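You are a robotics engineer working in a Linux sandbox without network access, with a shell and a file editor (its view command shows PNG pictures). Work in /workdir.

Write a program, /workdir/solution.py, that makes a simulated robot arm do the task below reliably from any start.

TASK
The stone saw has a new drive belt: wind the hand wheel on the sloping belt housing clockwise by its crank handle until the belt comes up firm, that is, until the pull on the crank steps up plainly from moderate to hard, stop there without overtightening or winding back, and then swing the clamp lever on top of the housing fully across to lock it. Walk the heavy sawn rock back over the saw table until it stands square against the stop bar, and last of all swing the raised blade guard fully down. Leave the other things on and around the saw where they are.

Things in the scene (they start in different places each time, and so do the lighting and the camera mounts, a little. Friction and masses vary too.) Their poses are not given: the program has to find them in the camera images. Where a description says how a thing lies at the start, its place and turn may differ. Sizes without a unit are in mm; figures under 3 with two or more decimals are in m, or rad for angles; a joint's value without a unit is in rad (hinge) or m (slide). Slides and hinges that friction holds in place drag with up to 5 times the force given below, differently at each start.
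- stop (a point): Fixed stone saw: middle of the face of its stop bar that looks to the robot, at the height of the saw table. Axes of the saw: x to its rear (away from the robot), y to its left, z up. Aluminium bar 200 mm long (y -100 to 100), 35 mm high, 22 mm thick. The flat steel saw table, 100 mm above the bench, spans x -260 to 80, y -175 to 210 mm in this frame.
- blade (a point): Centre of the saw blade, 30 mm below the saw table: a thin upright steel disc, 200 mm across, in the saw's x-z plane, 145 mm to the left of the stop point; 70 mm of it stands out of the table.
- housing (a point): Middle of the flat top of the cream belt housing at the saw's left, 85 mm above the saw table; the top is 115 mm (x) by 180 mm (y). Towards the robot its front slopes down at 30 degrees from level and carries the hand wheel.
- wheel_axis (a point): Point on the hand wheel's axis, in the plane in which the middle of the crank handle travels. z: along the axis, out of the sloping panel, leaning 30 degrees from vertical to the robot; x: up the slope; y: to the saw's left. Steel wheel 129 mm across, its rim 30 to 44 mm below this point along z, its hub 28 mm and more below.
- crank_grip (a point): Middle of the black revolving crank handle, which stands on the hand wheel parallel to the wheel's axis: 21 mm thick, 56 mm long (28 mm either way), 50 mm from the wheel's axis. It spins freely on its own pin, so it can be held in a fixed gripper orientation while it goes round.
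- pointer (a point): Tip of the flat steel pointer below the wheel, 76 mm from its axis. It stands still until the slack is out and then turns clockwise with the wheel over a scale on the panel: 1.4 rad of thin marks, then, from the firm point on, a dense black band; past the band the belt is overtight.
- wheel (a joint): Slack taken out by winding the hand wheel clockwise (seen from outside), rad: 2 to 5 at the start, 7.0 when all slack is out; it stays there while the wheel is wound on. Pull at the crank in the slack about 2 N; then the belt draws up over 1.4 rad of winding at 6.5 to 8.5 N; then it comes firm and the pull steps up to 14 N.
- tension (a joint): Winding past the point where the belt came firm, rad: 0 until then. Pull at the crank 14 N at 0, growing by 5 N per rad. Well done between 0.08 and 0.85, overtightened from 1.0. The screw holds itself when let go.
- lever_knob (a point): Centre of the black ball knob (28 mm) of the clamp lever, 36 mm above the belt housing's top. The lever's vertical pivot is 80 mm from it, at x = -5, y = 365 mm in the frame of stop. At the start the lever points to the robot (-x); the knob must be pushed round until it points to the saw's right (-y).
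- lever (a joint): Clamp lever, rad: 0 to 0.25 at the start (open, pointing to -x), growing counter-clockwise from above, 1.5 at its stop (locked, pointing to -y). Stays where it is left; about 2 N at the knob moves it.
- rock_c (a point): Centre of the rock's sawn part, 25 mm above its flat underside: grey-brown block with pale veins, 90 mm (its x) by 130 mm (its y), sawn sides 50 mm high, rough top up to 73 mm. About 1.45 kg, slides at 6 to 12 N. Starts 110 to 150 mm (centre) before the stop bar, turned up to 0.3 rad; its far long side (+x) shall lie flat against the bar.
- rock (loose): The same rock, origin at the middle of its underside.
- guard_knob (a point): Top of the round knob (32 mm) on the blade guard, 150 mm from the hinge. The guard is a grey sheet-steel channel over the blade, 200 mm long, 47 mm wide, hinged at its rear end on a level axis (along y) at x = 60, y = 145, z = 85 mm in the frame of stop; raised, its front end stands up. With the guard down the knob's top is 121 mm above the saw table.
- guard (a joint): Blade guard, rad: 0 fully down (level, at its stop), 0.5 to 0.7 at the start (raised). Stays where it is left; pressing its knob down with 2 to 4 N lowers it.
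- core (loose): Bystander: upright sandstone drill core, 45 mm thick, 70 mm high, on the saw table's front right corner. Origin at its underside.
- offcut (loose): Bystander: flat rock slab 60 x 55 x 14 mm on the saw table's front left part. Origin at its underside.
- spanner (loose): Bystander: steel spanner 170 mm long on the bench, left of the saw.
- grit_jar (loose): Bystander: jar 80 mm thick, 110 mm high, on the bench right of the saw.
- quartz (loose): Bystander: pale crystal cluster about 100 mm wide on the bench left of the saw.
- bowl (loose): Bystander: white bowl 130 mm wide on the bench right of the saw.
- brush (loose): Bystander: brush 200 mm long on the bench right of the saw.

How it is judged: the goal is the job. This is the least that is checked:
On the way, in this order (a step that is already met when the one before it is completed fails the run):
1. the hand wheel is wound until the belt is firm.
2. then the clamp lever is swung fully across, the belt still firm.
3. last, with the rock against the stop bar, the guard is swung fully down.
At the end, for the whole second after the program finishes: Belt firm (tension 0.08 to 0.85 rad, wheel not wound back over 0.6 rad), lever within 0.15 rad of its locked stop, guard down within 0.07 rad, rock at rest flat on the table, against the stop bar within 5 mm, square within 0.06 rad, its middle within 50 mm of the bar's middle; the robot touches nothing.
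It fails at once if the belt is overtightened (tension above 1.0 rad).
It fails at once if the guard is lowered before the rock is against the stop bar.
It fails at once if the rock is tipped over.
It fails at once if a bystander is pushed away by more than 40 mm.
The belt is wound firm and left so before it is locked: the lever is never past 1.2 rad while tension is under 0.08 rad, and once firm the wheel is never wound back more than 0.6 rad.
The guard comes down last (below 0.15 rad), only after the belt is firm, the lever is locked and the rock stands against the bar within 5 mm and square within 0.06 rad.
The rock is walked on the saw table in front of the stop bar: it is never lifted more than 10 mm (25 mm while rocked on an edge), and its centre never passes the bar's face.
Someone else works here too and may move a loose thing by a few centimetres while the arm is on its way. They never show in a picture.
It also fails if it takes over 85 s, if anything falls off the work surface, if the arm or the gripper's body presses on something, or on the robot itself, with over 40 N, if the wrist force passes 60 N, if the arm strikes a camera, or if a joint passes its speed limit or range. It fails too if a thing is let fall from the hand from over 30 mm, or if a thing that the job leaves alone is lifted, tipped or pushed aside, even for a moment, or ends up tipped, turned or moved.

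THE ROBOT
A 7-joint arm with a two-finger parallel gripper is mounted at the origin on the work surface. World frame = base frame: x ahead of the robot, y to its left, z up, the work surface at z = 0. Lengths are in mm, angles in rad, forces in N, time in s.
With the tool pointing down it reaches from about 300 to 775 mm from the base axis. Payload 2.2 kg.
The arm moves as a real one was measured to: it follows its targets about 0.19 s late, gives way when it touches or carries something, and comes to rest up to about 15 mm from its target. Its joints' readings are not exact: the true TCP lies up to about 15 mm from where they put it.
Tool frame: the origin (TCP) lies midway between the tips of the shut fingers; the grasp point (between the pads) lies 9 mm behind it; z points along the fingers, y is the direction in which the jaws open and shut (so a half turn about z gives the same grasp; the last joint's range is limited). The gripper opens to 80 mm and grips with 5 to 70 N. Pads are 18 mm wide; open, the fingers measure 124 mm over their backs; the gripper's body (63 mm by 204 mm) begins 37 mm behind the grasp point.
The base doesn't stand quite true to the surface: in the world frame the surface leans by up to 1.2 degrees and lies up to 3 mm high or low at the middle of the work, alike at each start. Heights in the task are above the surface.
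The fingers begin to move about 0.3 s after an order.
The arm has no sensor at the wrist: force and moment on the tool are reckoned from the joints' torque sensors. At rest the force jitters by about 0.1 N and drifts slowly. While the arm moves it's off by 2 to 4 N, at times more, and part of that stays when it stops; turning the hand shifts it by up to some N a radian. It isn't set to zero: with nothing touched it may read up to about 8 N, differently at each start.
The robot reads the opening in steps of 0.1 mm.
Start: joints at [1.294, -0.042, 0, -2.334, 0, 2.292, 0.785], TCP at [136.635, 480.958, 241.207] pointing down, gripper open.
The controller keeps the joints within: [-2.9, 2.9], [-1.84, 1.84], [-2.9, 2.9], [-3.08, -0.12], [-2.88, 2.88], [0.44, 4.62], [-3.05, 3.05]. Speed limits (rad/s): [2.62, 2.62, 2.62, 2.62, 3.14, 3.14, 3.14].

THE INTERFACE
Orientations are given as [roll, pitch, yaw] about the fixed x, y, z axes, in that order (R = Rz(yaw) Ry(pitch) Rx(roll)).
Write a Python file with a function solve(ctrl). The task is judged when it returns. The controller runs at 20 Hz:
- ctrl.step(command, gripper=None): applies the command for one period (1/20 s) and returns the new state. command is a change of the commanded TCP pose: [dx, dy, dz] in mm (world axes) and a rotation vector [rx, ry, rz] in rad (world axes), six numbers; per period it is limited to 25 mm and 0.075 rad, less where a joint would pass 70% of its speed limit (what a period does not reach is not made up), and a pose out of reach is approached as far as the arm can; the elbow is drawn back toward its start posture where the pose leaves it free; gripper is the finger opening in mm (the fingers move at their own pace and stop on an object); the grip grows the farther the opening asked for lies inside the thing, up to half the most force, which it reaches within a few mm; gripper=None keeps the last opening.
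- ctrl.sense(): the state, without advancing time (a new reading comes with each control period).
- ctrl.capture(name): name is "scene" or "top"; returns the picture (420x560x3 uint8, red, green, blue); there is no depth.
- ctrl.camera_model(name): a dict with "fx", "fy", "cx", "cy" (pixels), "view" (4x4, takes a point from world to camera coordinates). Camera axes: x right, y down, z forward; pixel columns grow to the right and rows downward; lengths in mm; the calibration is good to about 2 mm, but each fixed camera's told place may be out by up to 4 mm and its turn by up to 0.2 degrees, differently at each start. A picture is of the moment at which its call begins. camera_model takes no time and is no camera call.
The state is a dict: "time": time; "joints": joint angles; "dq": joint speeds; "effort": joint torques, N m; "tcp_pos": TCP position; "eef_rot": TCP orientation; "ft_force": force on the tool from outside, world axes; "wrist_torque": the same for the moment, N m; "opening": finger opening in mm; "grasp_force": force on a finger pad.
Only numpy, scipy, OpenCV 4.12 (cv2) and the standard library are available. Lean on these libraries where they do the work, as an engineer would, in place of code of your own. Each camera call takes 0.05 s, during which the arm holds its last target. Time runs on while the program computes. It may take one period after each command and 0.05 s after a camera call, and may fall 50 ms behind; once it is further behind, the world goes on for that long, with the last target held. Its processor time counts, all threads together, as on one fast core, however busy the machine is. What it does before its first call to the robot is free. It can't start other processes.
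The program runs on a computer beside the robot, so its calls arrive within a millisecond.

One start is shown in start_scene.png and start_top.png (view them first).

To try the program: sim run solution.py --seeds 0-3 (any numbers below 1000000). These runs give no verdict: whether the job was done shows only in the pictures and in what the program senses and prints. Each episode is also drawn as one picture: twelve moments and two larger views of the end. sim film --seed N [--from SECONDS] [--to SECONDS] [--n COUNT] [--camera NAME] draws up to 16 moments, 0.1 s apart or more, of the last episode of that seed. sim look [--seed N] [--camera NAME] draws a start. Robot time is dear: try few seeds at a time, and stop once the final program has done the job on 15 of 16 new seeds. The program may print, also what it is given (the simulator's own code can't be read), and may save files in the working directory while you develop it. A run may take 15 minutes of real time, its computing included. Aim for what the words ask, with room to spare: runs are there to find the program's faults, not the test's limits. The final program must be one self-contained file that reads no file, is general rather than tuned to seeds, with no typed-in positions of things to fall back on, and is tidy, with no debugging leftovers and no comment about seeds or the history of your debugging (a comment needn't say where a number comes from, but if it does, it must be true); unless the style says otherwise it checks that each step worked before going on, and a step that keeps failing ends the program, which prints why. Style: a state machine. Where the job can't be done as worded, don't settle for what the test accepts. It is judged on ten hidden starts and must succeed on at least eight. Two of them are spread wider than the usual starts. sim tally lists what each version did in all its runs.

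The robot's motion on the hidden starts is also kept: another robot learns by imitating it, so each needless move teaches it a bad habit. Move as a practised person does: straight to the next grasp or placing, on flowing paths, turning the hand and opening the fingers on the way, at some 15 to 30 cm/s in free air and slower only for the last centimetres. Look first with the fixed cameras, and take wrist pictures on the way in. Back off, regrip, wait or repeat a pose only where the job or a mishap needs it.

View /workdir/start_scene.png

View /workdir/start_top.png

```bash
cd /workdir; ls -la; sim --help; sim run --help; sim look --help; sim film --help; nproc; python3 -V; python3 -c "import matplotlib; print(matplotlib.__version__)"
```

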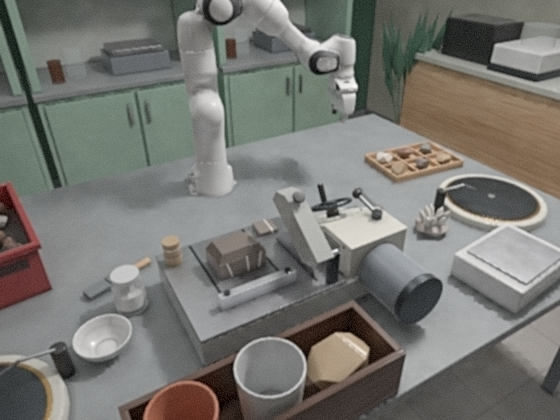

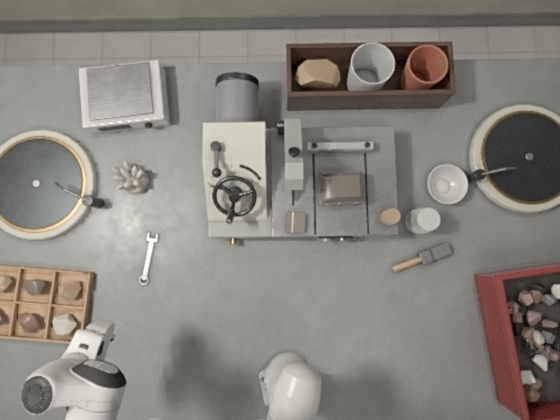

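```text
total 656
drwxr-xr-x  3 agent agent   4096 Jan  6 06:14 .
drwxr-xr-x 23 root  root    4096 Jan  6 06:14 ..
drwxr-xr-x  2 agent agent   4096 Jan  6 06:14 pics
-rw-r--r--  1 agent agent 363850 Jan  1  1970 start_scene.png
-rw-r--r--  1 agent agent 294061 Jan  1  1970 start_top.png
usage: sim [-h] {run,look,film,tally} ...

positional arguments:
  {run,look,film,tally}

options:
  -h, --help            show this help message and exit
usage: sim run [-h] [--seeds SEEDS] [--film] program

positional arguments:
  program

options:
  -h, --help     show this help message and exit
  --seeds SEEDS
  --film
usage: sim look [-h] [--seed SEED] [--camera CAMERA]

options:
  -h, --help       show this help message and exit
  --seed SEED
  --camera CAMERA
usage: sim film [-h] [--seed SEED] [--from START] [--to STOP] [--n N]
                [--camera CAMERA]

options:
  -h, --help       show this help message and exit
  --seed SEED
  --from START
  --to STOP
  --n N
  --camera CAMERA
4
Python 3.13.15
Traceback (most recent call last):
  File "<string>", line 1, in <module>
    import matplotlib; print(matplotlib.__version__)
    ^^^^^^^^^^^^^^^^^
ModuleNotFoundError: No module named 'matplotlib'
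```

```bash
cd /workdir; mkdir -p data; cat > grab.py <<'E'
import numpy as np, pickle, os, glob
def solve(ctrl):
    d={'state':ctrl.sense()}
    for n in ('scene','top'):
        d[n]=[ctrl.capture(n) for _ in range(3)]
        d[n+'_cam']=ctrl.camera_model(n)
    k=len(glob.glob('data/s*.pkl'))
    import time
    pickle.dump(d,open('data/s%d.pkl'%time.time_ns(),'wb'))
    print(d['state']); print(d['top_cam']); print(d['scene_cam'])
E
sim run grab.py --seeds 0-1; ls data pics; sim tally
```

```text
seed 0: ran (1.6 s)
  peaks (forces smoothed over 0.04 s; joint_speed as a share of its limit): {'wrist_N': 0.05, 'joint_speed': 0.0}
  printed:
    {'time': 0.0, 'joints': array([ 1.29389892e+00, -4.26130798e-02, -6.78901235e-04, -2.33355581e+00,
           -2.17490861e-07,  2.29250026e+00,  7.85402084e-01]), 'dq': array([-9.47234339e-04, -8.82290638e-04, -1.12838106e-03, -7.62253293e-05,
            3.63893380e-04,  1.32772665e-03,  3.98312567e-05]), 'effort': array([  0.15943592, -27.22519552,   0.1378221 ,  20.64793095,
             0.63002229,   1.95449957,  -0.12598722]), 'tcp_pos': array([137.11118233, 481.2172635 , 241.9350057 ]), 'eef_rot': array([-3.14156389e+00, -1.55752340e-03,  1.29321566e+00]), 'ft_force': array([ 1.35318831,  1.27674925, -2.05409091]), 'wrist_torque': array([ 0.16738327, -0.32073297, -0.09044051]), 'grasp_force': 0.0, 'opening': 80.512}
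    {'fx': 404.21402131972, 'fy': 404.21402131972, 'cx': 286.71435323487367, 'cy': 205.19830069576236, 'view': array([[-5.91415269e-03, -9.99980540e-01, -1.98548938e-03,
            -4.55213806e+00],
           [-9.95070922e-01,  6.08164179e-03, -9.89791603e-02,
             5.35136618e+02],
           [ 9.89893092e-02,  1.39032488e-03, -9.95087526e-01,
             1.27872765e+03],
           [ 0.00000000e+00,  0.00000000e+00,  0.00000000e+00,
             1.00000000e+00]])}
    {'fx': 442.73709640074253, 'fy': 442.73709640074253, 'cx': 282.60473219144205, 'cy': 204.81632754814106, 'view': array([[ 4.76405928e-01,  8.79224597e-01, -1.22472553e-03,
            -2.48281883e+02],
           [ 4.69300324e-01, -2.55466795e-01, -8.45277423e-01,
            -8.02844279e+01],
           [-7.43501578e-01,  4.02120412e-01, -5.34326284e-01,
             1.72705957e+03],
           [ 0.00000000e+00,  0.00000000e+00,  0.00000000e+00,
             1.00000000e+00]])}
seed 1: ran (1.6 s)
  peaks (forces smoothed over 0.04 s; joint_speed as a share of its limit): {'wrist_N': 0.05, 'joint_speed': 0.0}
  printed:
    {'time': 0.0, 'joints': array([ 1.29390020e+00, -4.26119146e-02, -6.80674408e-04, -2.33355707e+00,
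            1.41682922e-07,  2.29250362e+00,  7.85399571e-01]), 'dq': array([-0.00080808, -0.00052889,  0.00068714,  0.000747  ,  0.00048334,
            0.00060541,  0.00031246]), 'effort': array([ -0.10476768, -26.74110554,  -0.11251379,  21.47538309,
             0.42995352,   2.57687833,  -0.12541424]), 'tcp_pos': array([137.11141019, 481.21731435, 241.93417374]), 'eef_rot': array([-3.14156355e+00, -1.55845567e-03,  1.29321744e+00]), 'ft_force': array([-0.1756807 , -2.16121231, -0.55514653]), 'wrist_torque': array([-0.09295423,  0.01932565, -0.0816604 ]), 'grasp_force': 0.0, 'opening': 80.512}
    {'fx': 404.21402131972, 'fy': 404.21402131972, 'cx': 286.71435323487367, 'cy': 205.19830069576236, 'view': array([[-2.01810823e-02, -9.99779457e-01, -5.81040630e-03,
             1.58677781e+01],
           [-9.93941087e-01,  2.06905984e-02, -1.07949135e-01,
             5.34437873e+02],
           [ 1.08045548e-01,  3.59667118e-03, -9.94139439e-01,
             1.29817589e+03],
           [ 0.00000000e+00,  0.00000000e+00,  0.00000000e+00,
             1.00000000e+00]])}
    {'fx': 442.73709640074253, 'fy': 442.73709640074253, 'cx': 282.60473219144205, 'cy': 204.81632754814106, 'view': array([[ 4.95150193e-01,  8.68802929e-01,  2.78513563e-03,
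            -2.65435784e+02],
           [ 4.44139295e-01, -2.50367137e-01, -8.60265414e-01,
            -6.62191665e+01],
           [-7.46703805e-01,  4.27197574e-01, -5.09838857e-01,
             1.71484372e+03],
           [ 0.00000000e+00,  0.00000000e+00,  0.00000000e+00,
             1.00000000e+00]])}
2 run
data:
s1799216120624539131.pkl
s1799216120662320948.pkl

pics:
version 1, grab.py: 2 runs, on seeds 0-1; peak wrist force 0 N, highest fall 0 mm, largest shift of a thing to be left alone 0 mm
The program as it stands hasn't run.
```

```bash
cd /workdir; sim run grab.py --seeds 2-11 | grep seed; ls data pics; cat > view.py <<'E'
import pickle,glob,cv2,numpy as np
D=[pickle.load(open(f,'rb')) for f in sorted(glob.glob('data/s*.pkl'))]
def sheet(name,box,sc,idx,cols,out):
    T=[cv2.resize(np.mean(D[i][name],0).astype(np.uint8)[box[1]:box[3],box[0]:box[2],::-1],None,fx=sc,fy=sc,interpolation=cv2.INTER_CUBIC) for i in idx]
    cv2.imwrite(out,np.vstack([np.hstack(T[i:i+cols]) for i in range(0,len(T),cols)]))
if __name__=='__main__':
    sheet('top',(150,50,450,290),2,range(12),3,'a.png')
    sheet('scene',(130,140,470,380),2,range(12),3,'b.png')
    sheet('top',(180,70,430,270),6,[0],1,'c.png')
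    sheet('scene',(150,160,450,360),5,[0],1,'d.png')
    print(np.std(np.array(D[0]['top'],float),0).mean())
E
python3 view.py
```

View /workdir/a.png

View /workdir/b.png

View /workdir/c.png

View /workdir/d.png

```text
seed 2: ran (1.6 s)
seed 3: ran (1.6 s)
seed 4: ran (1.6 s)
seed 5: ran (1.6 s)
seed 6: ran (1.6 s)
seed 7: ran (1.6 s)
seed 8: ran (1.6 s)
seed 9: ran (1.6 s)
seed 10: ran (1.6 s)
seed 11: ran (1.6 s)
data:
s1799216120624539131.pkl
s1799216120662320948.pkl
s1799216150689715979.pkl
s1799216150949408873.pkl
s1799216151055690777.pkl
s1799216151832198970.pkl
s1799216167633893838.pkl
s1799216167688781615.pkl
s1799216167971726188.pkl
s1799216168952799340.pkl
s1799216180396464188.pkl
s1799216180408108777.pkl

pics:
0.9195753214328379
```

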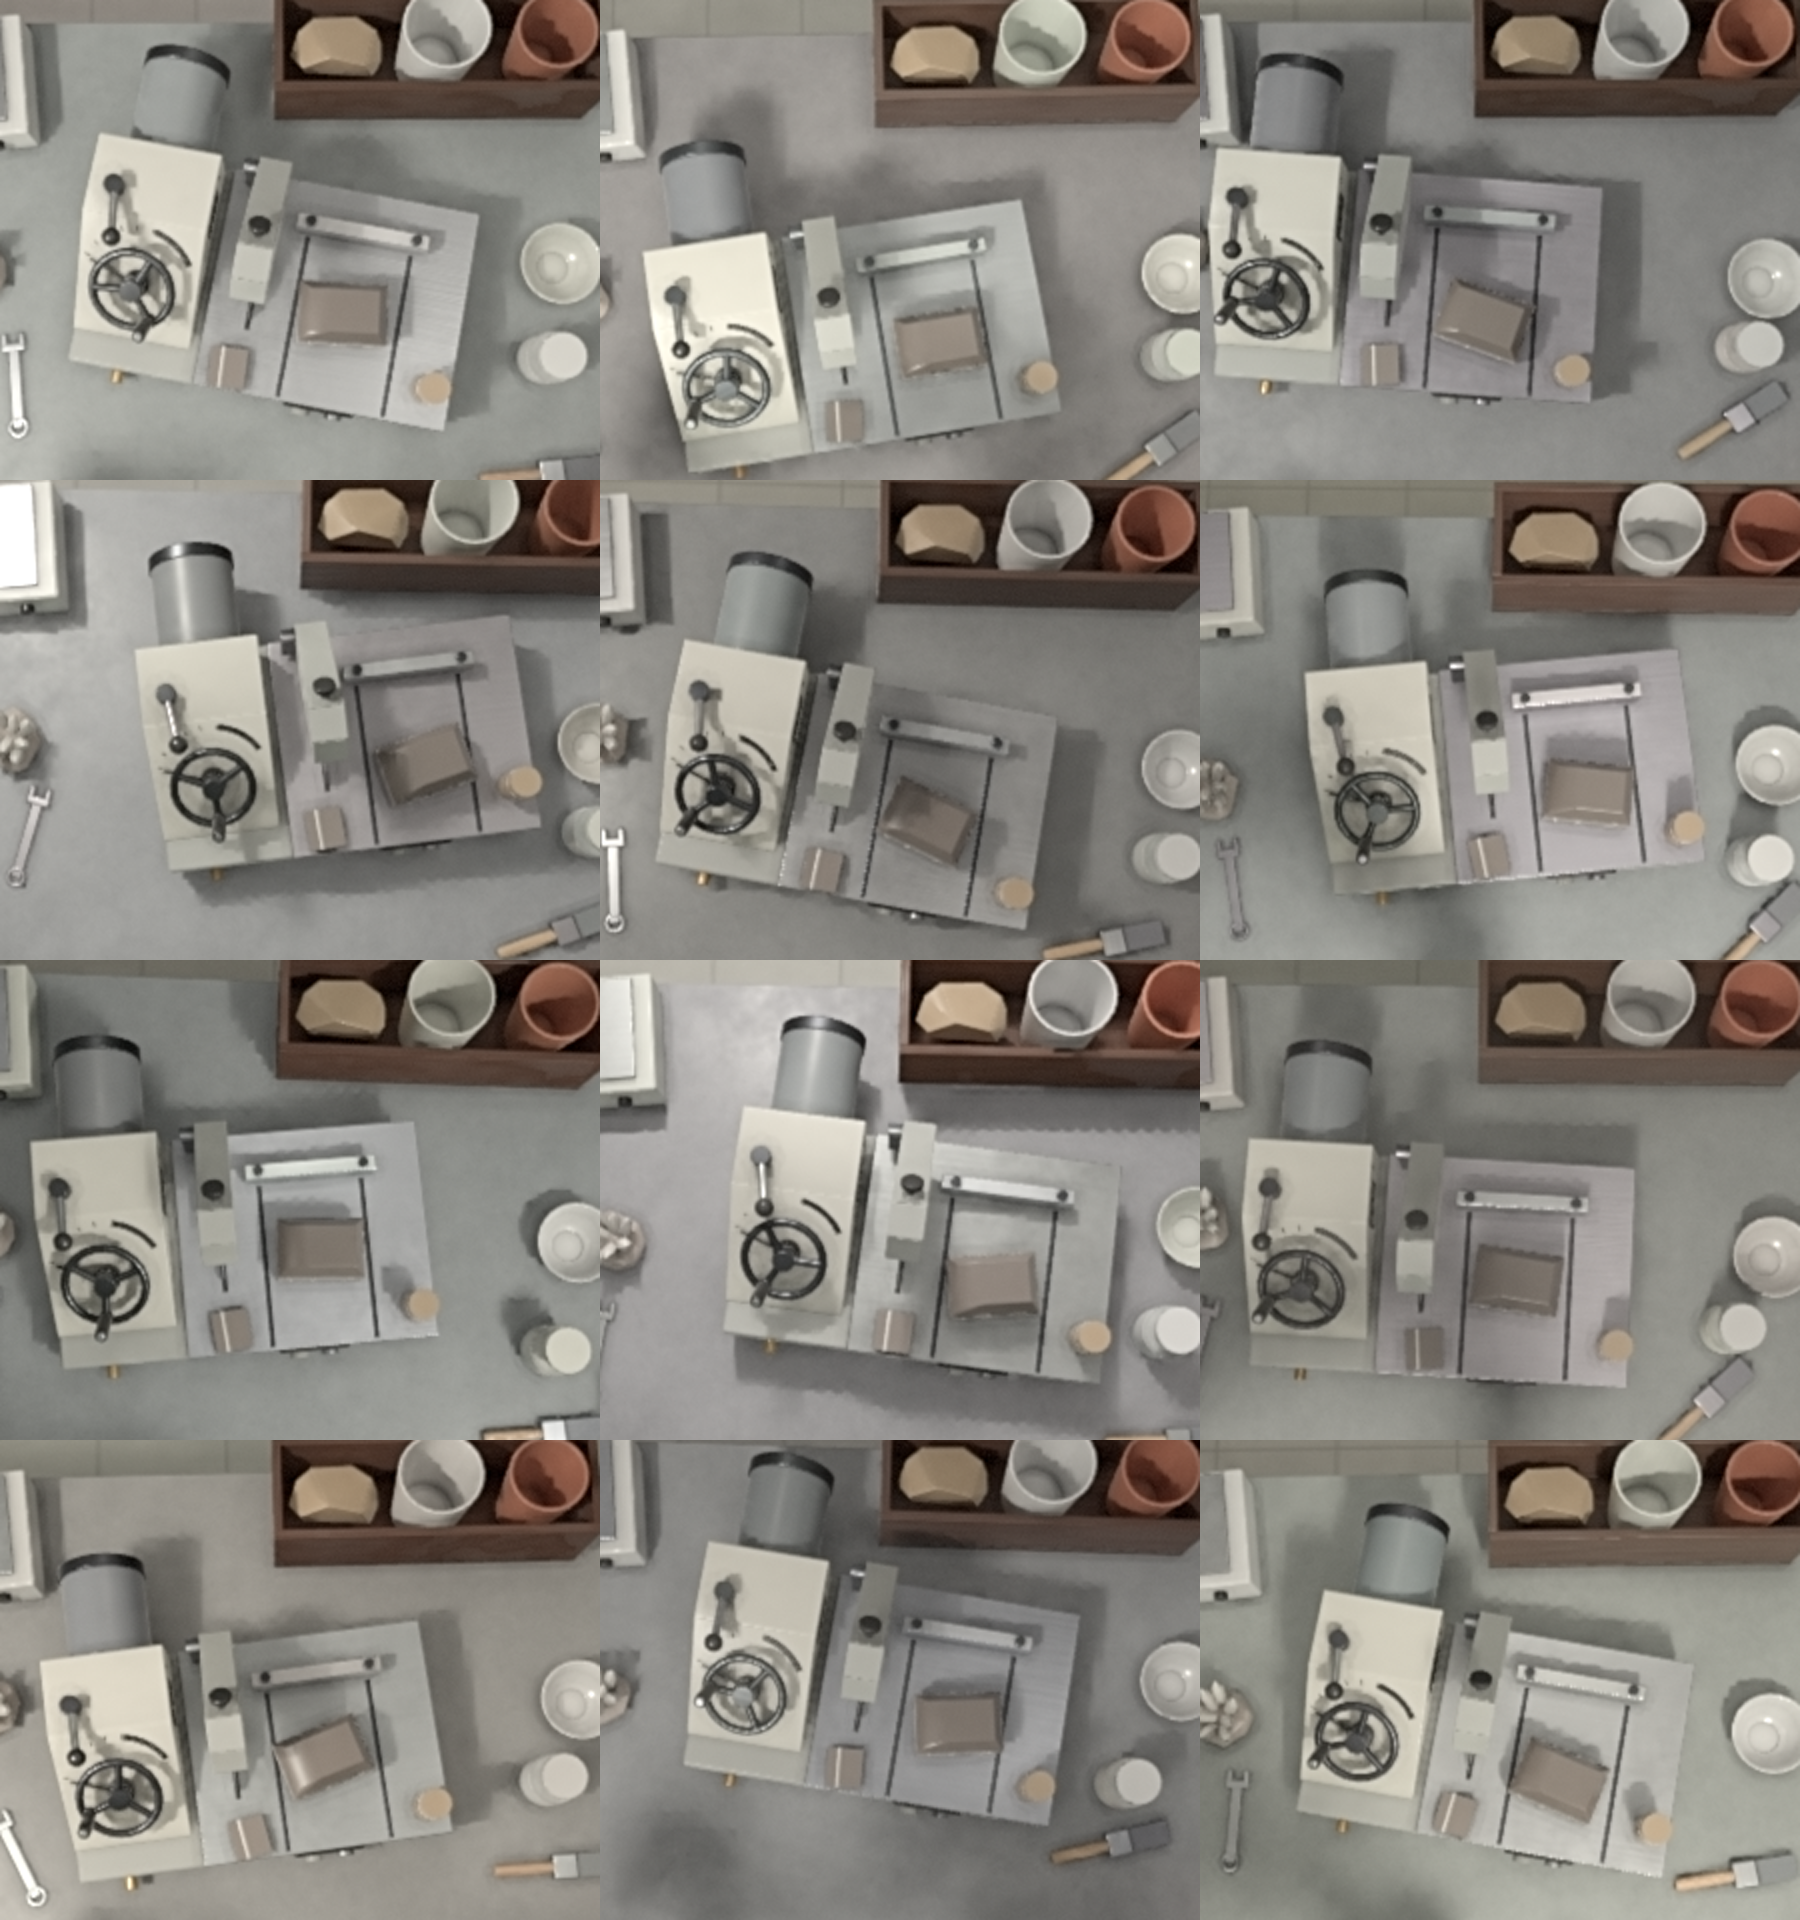

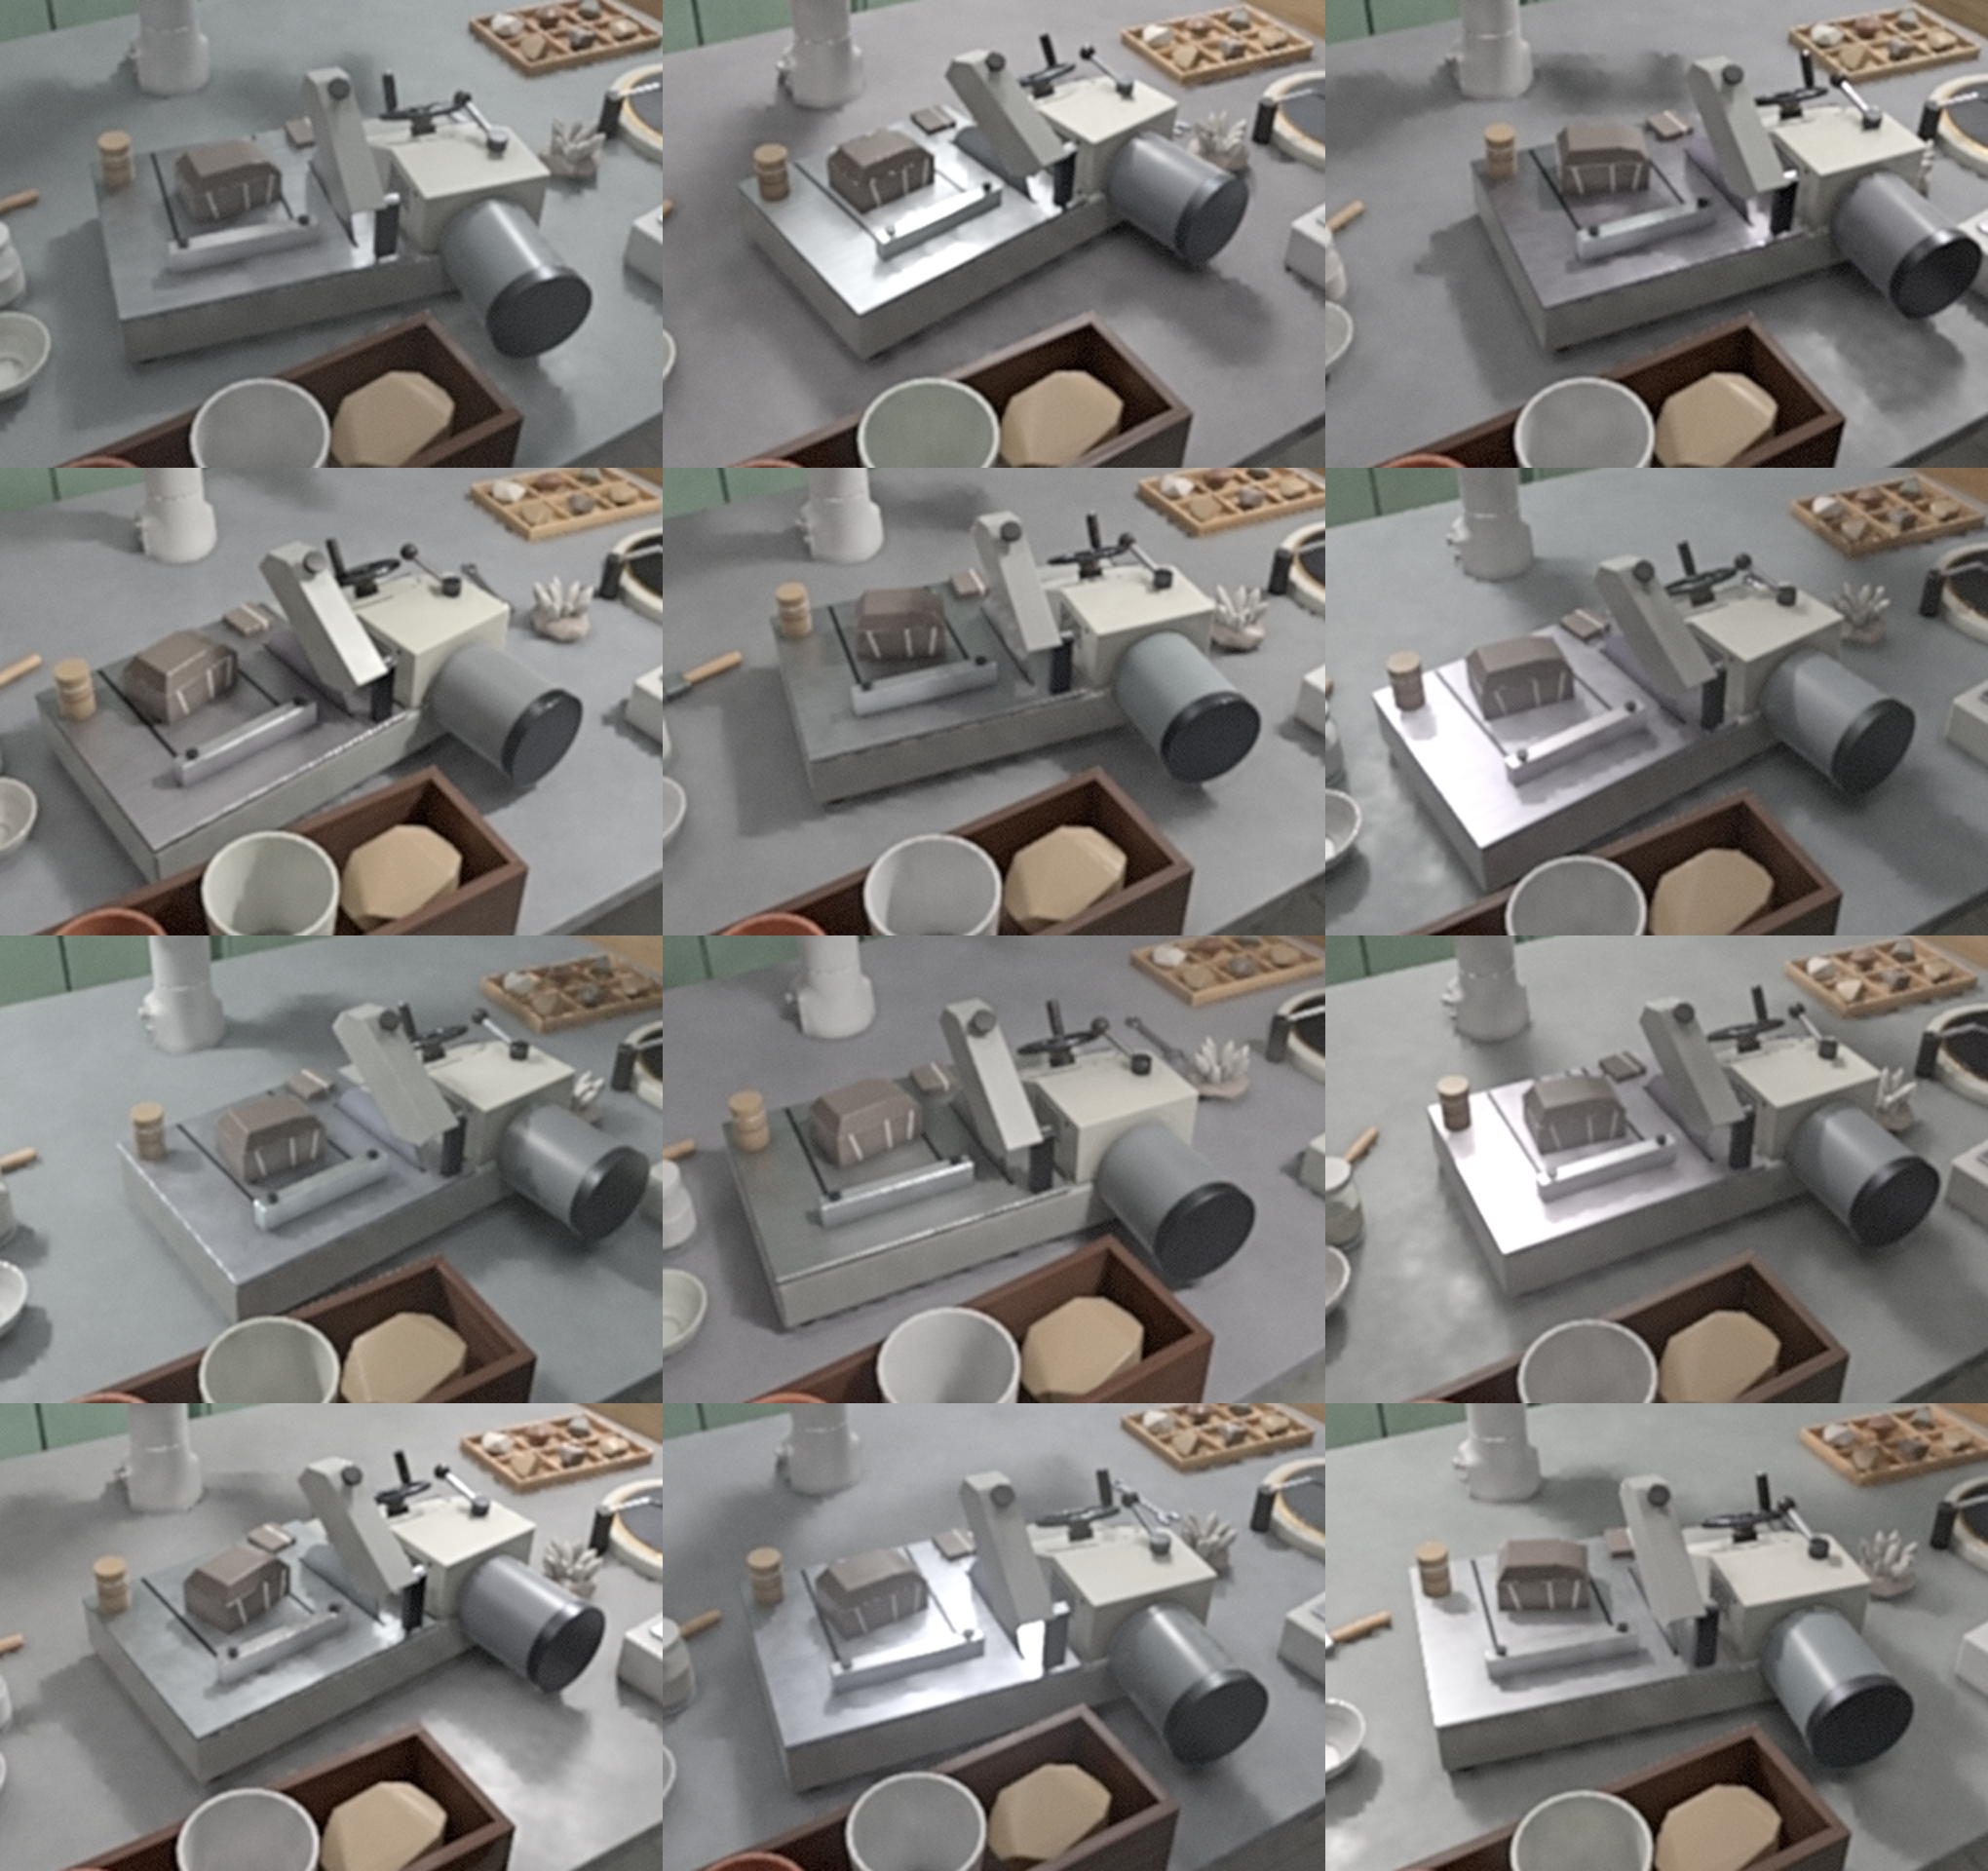

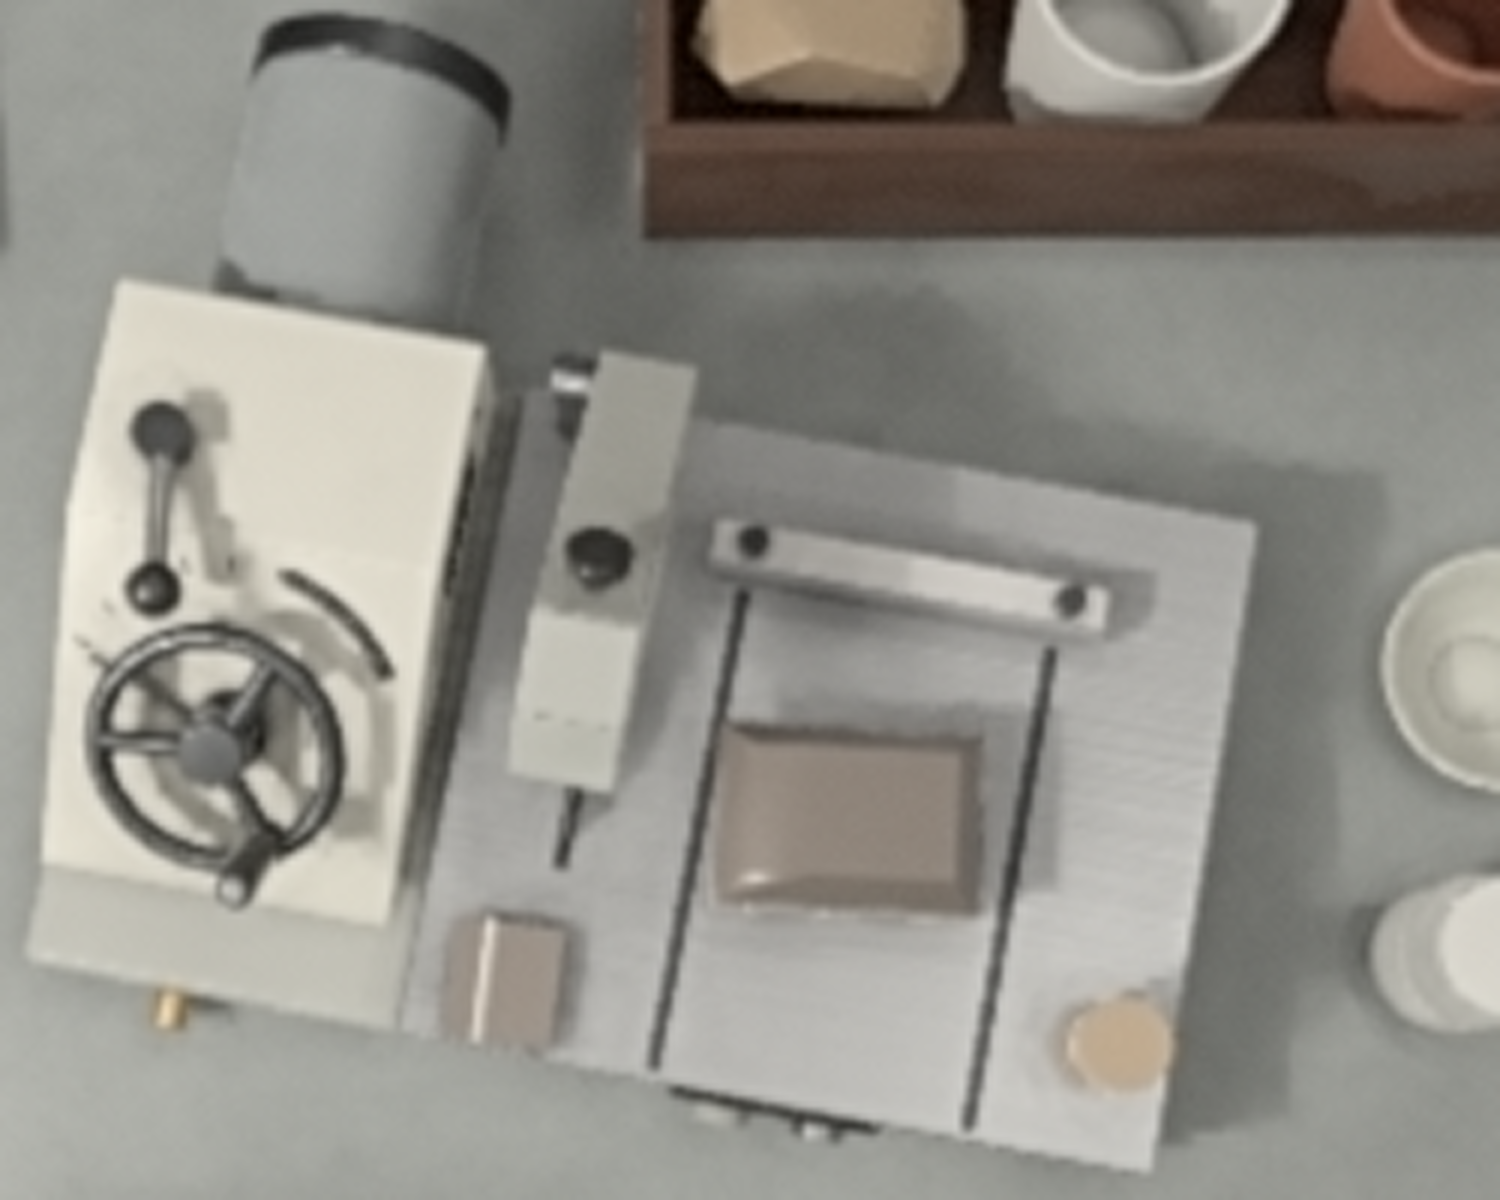

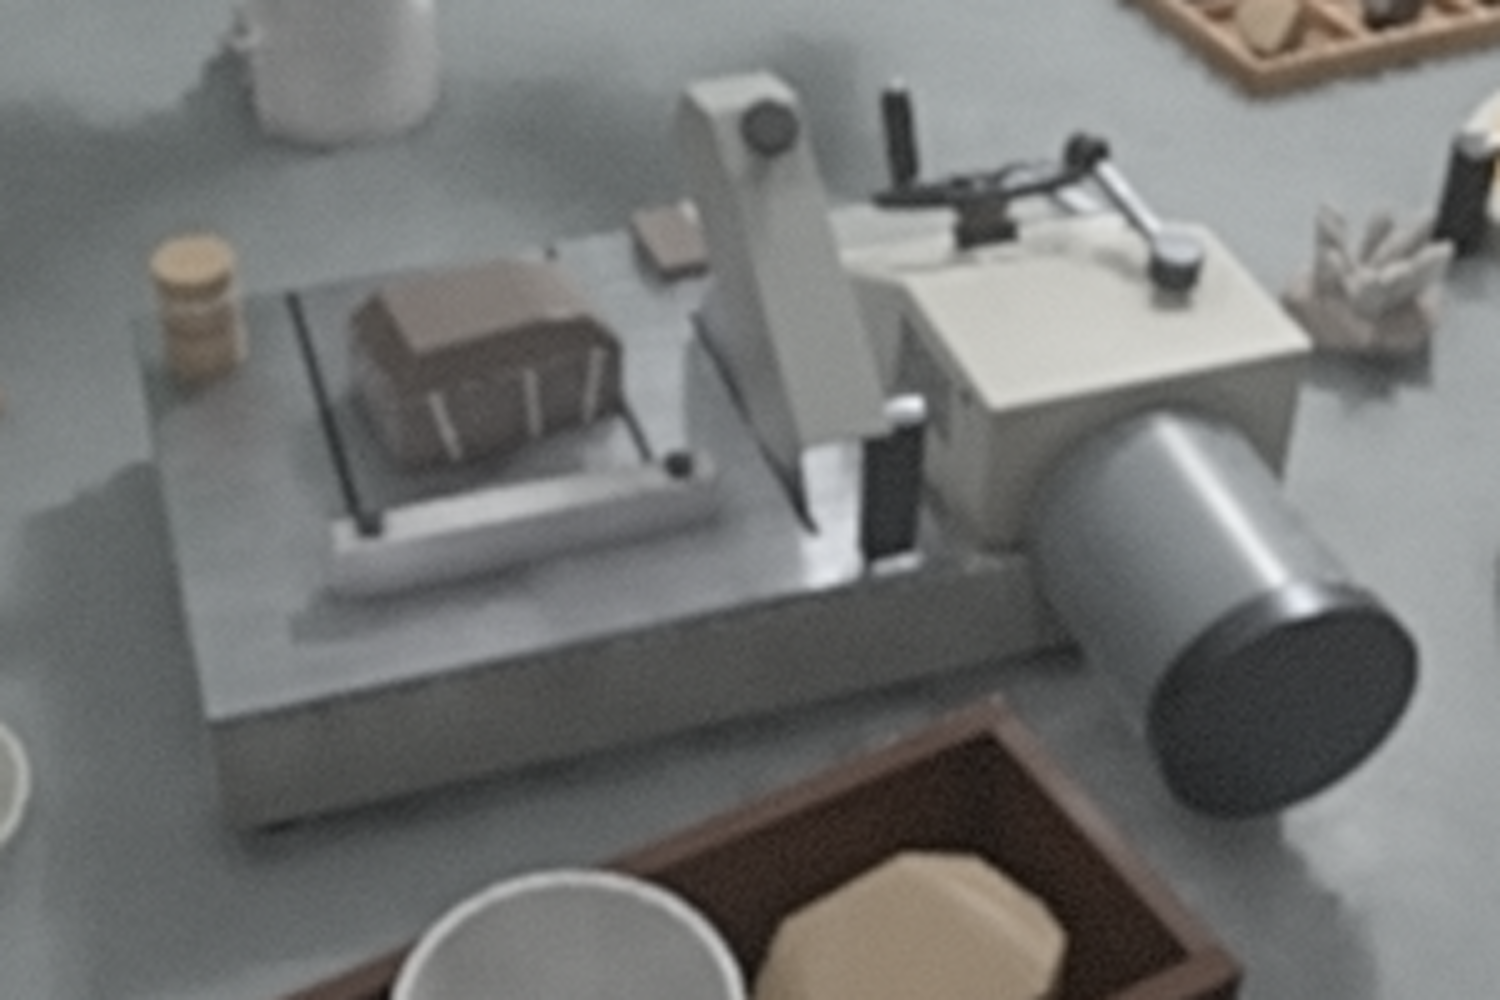

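```bash
cd /workdir; cat > geo.py <<'E'
from view import D
import numpy as np
def ray(cam,uv):
    V=cam['view'];R=V[:3,:3];o=-R.T@V[:3,3]
    d=R.T@np.array([(uv[0]-cam['cx'])/cam['fx'],(uv[1]-cam['cy'])/cam['fy'],1]);return o,d/np.linalg.norm(d)
T=lambda u,v:((u+.5)/6-.5+180,(v+.5)/6-.5+70)
S=lambda u,v:((u+.5)/5-.5+150,(v+.5)/5-.5+160)
d=D[0]
print(ray(d['top_cam'],(280,210)),ray(d['scene_cam'],(280,210)))
def tri(a,b):
    A=0;B=0;rs=[ray(d['top_cam'],T(*a)),ray(d['scene_cam'],S(*b))]
    for o,r in rs: M=np.eye(3)-np.outer(r,r);A=A+M;B=B+M@o
    p=np.linalg.solve(A,B);return p,np.linalg.norm(np.cross(p-rs[0][0],rs[0][1]))
P={'tabRR':((1257,523),(210,722)),'tabFR':((1152,1172),(135,318)),'hRL':((120,280),(1310,345)),'hRR':((487,345),(995,412)),'boltL':((753,541),(679,464)),'boltR':((1072,600),(371,520)),'piv':((162,430),(1176,250)),'knob':((153,588),(1087,155)),'gk':((599,555),(770,125)),'ctop':((232,890),(897,88)),'hub':((208,757),(980,183)),'slotR':((968,1130),(292,293)),'slotL':((654,1070),(550,248)),'gRR':((697,368),(805,445)),'gRL':((603,350),(888,432))}
Q={k:tri(*v) for k,v in P.items()}
x=Q['tabRR'][0]-Q['tabFR'][0];print(x,np.linalg.norm(x));yaw=np.arctan2(x[1],x[0]);c,s=np.cos(yaw),np.sin(yaw);R=np.array([[c,-s,0],[s,c,0],[0,0,1]])
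o=Q['tabRR'][0]-R@[80,-175,0];print(o,yaw)
for k,(p,e) in Q.items():print(k,p.round(1),(R.T@(p-o)).round(1),round(e,1))
def pl(uv,z0,sl=0,x0=0):
    oo,r=ray(d['top_cam'],T(*uv));oo=R.T@(oo-o);r=R.T@r
    n=np.array([-sl,0,1]);t=(n@([x0,0,z0]-oo))/(n@r);return (oo+t*r).round(1)
print(pl((68,505),85),pl((455,570),85))
for uv in [(43,862),(388,925),(282,573),(388,678),(345,615),(80,640),(90,655)]:print(uv,pl(uv,85,np.tan(np.pi/6),-50))
print(pl((28,960),0),pl((400,1030),0))
E
python3 geo.py; sim look --seed 0 --camera foo
```

```text
(array([ 405.89159954,   -9.58440557, 1325.40426379]), array([ 0.08724881,  0.01806937, -0.99602266])) (array([1440.03198315, -496.70037109,  854.64662868]), array([-0.74074612,  0.39392283, -0.54416908]))
[328.53476986 -65.05202365  -9.38414093] 335.04465804679967
[ 630.49682425 -137.64802516  102.30672597] -0.19547801111002208
tabRR [ 675.  -324.9  102.3] [  80. -175.    0.] 1.3
tabFR [ 346.4 -259.8  111.7] [-254.9 -175.     9.4] 0.7
hRL [777.6 241.1 191.4] [ 70.7 400.1  89. ] 0.7
hRR [745.2  65.2 190. ] [ 73.1 221.3  87.7] 0.2
boltL [657.8 -64.3 145.6] [12.6 77.2 43.3] 1.2
boltR [ 626.9 -220.8  148.1] [ 12.6 -82.3  45.8] 1.2
piv [698.1 215.5 212.6] [ -2.2 359.5 110.3] 0.9
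knob [619.4 214.7 231. ] [-79.3 343.5 128.7] 1.0
gk [618.    8.9 305.4] [-40.7 141.4 203.1] 1.1
ctop [482.  180.  216.1] [-207.4  282.8  113.8] 0.5
hub [547.7 197.9 179.5] [-146.4  313.1   77.2] 1.0
slotR [ 367.5 -169.3  112.7] [-251.9  -82.1   10.4] 1.1
slotL [398.2 -13.2 114.1] [-252.1   76.9   11.8] 0.6
gRR [730.8 -35.8 197.2] [ 78.6 119.4  94.9] 0.9
gRL [739.7   7.7 195.3] [ 78.9 163.8  93. ] 2.3
[-40.6 403.2  85. ] [-36.7 215.4  85. ]
(43, 862) [-207.3  402.3   -5.8]
(388, 925) [-205.7  223.5   -4.9]
(282, 573) [-53.3 296.4  83.1]
(388, 678) [-90.6 239.6  61.6]
(345, 615) [-66.4 264.   75.5]
(80, 640) [-99.8 391.4  56.3]
(90, 655) [-105.7  386.    52.9]
[-257.3  397.7    0. ] [-256.4  206.5    0. ]
refused: cameras: scene, top
```

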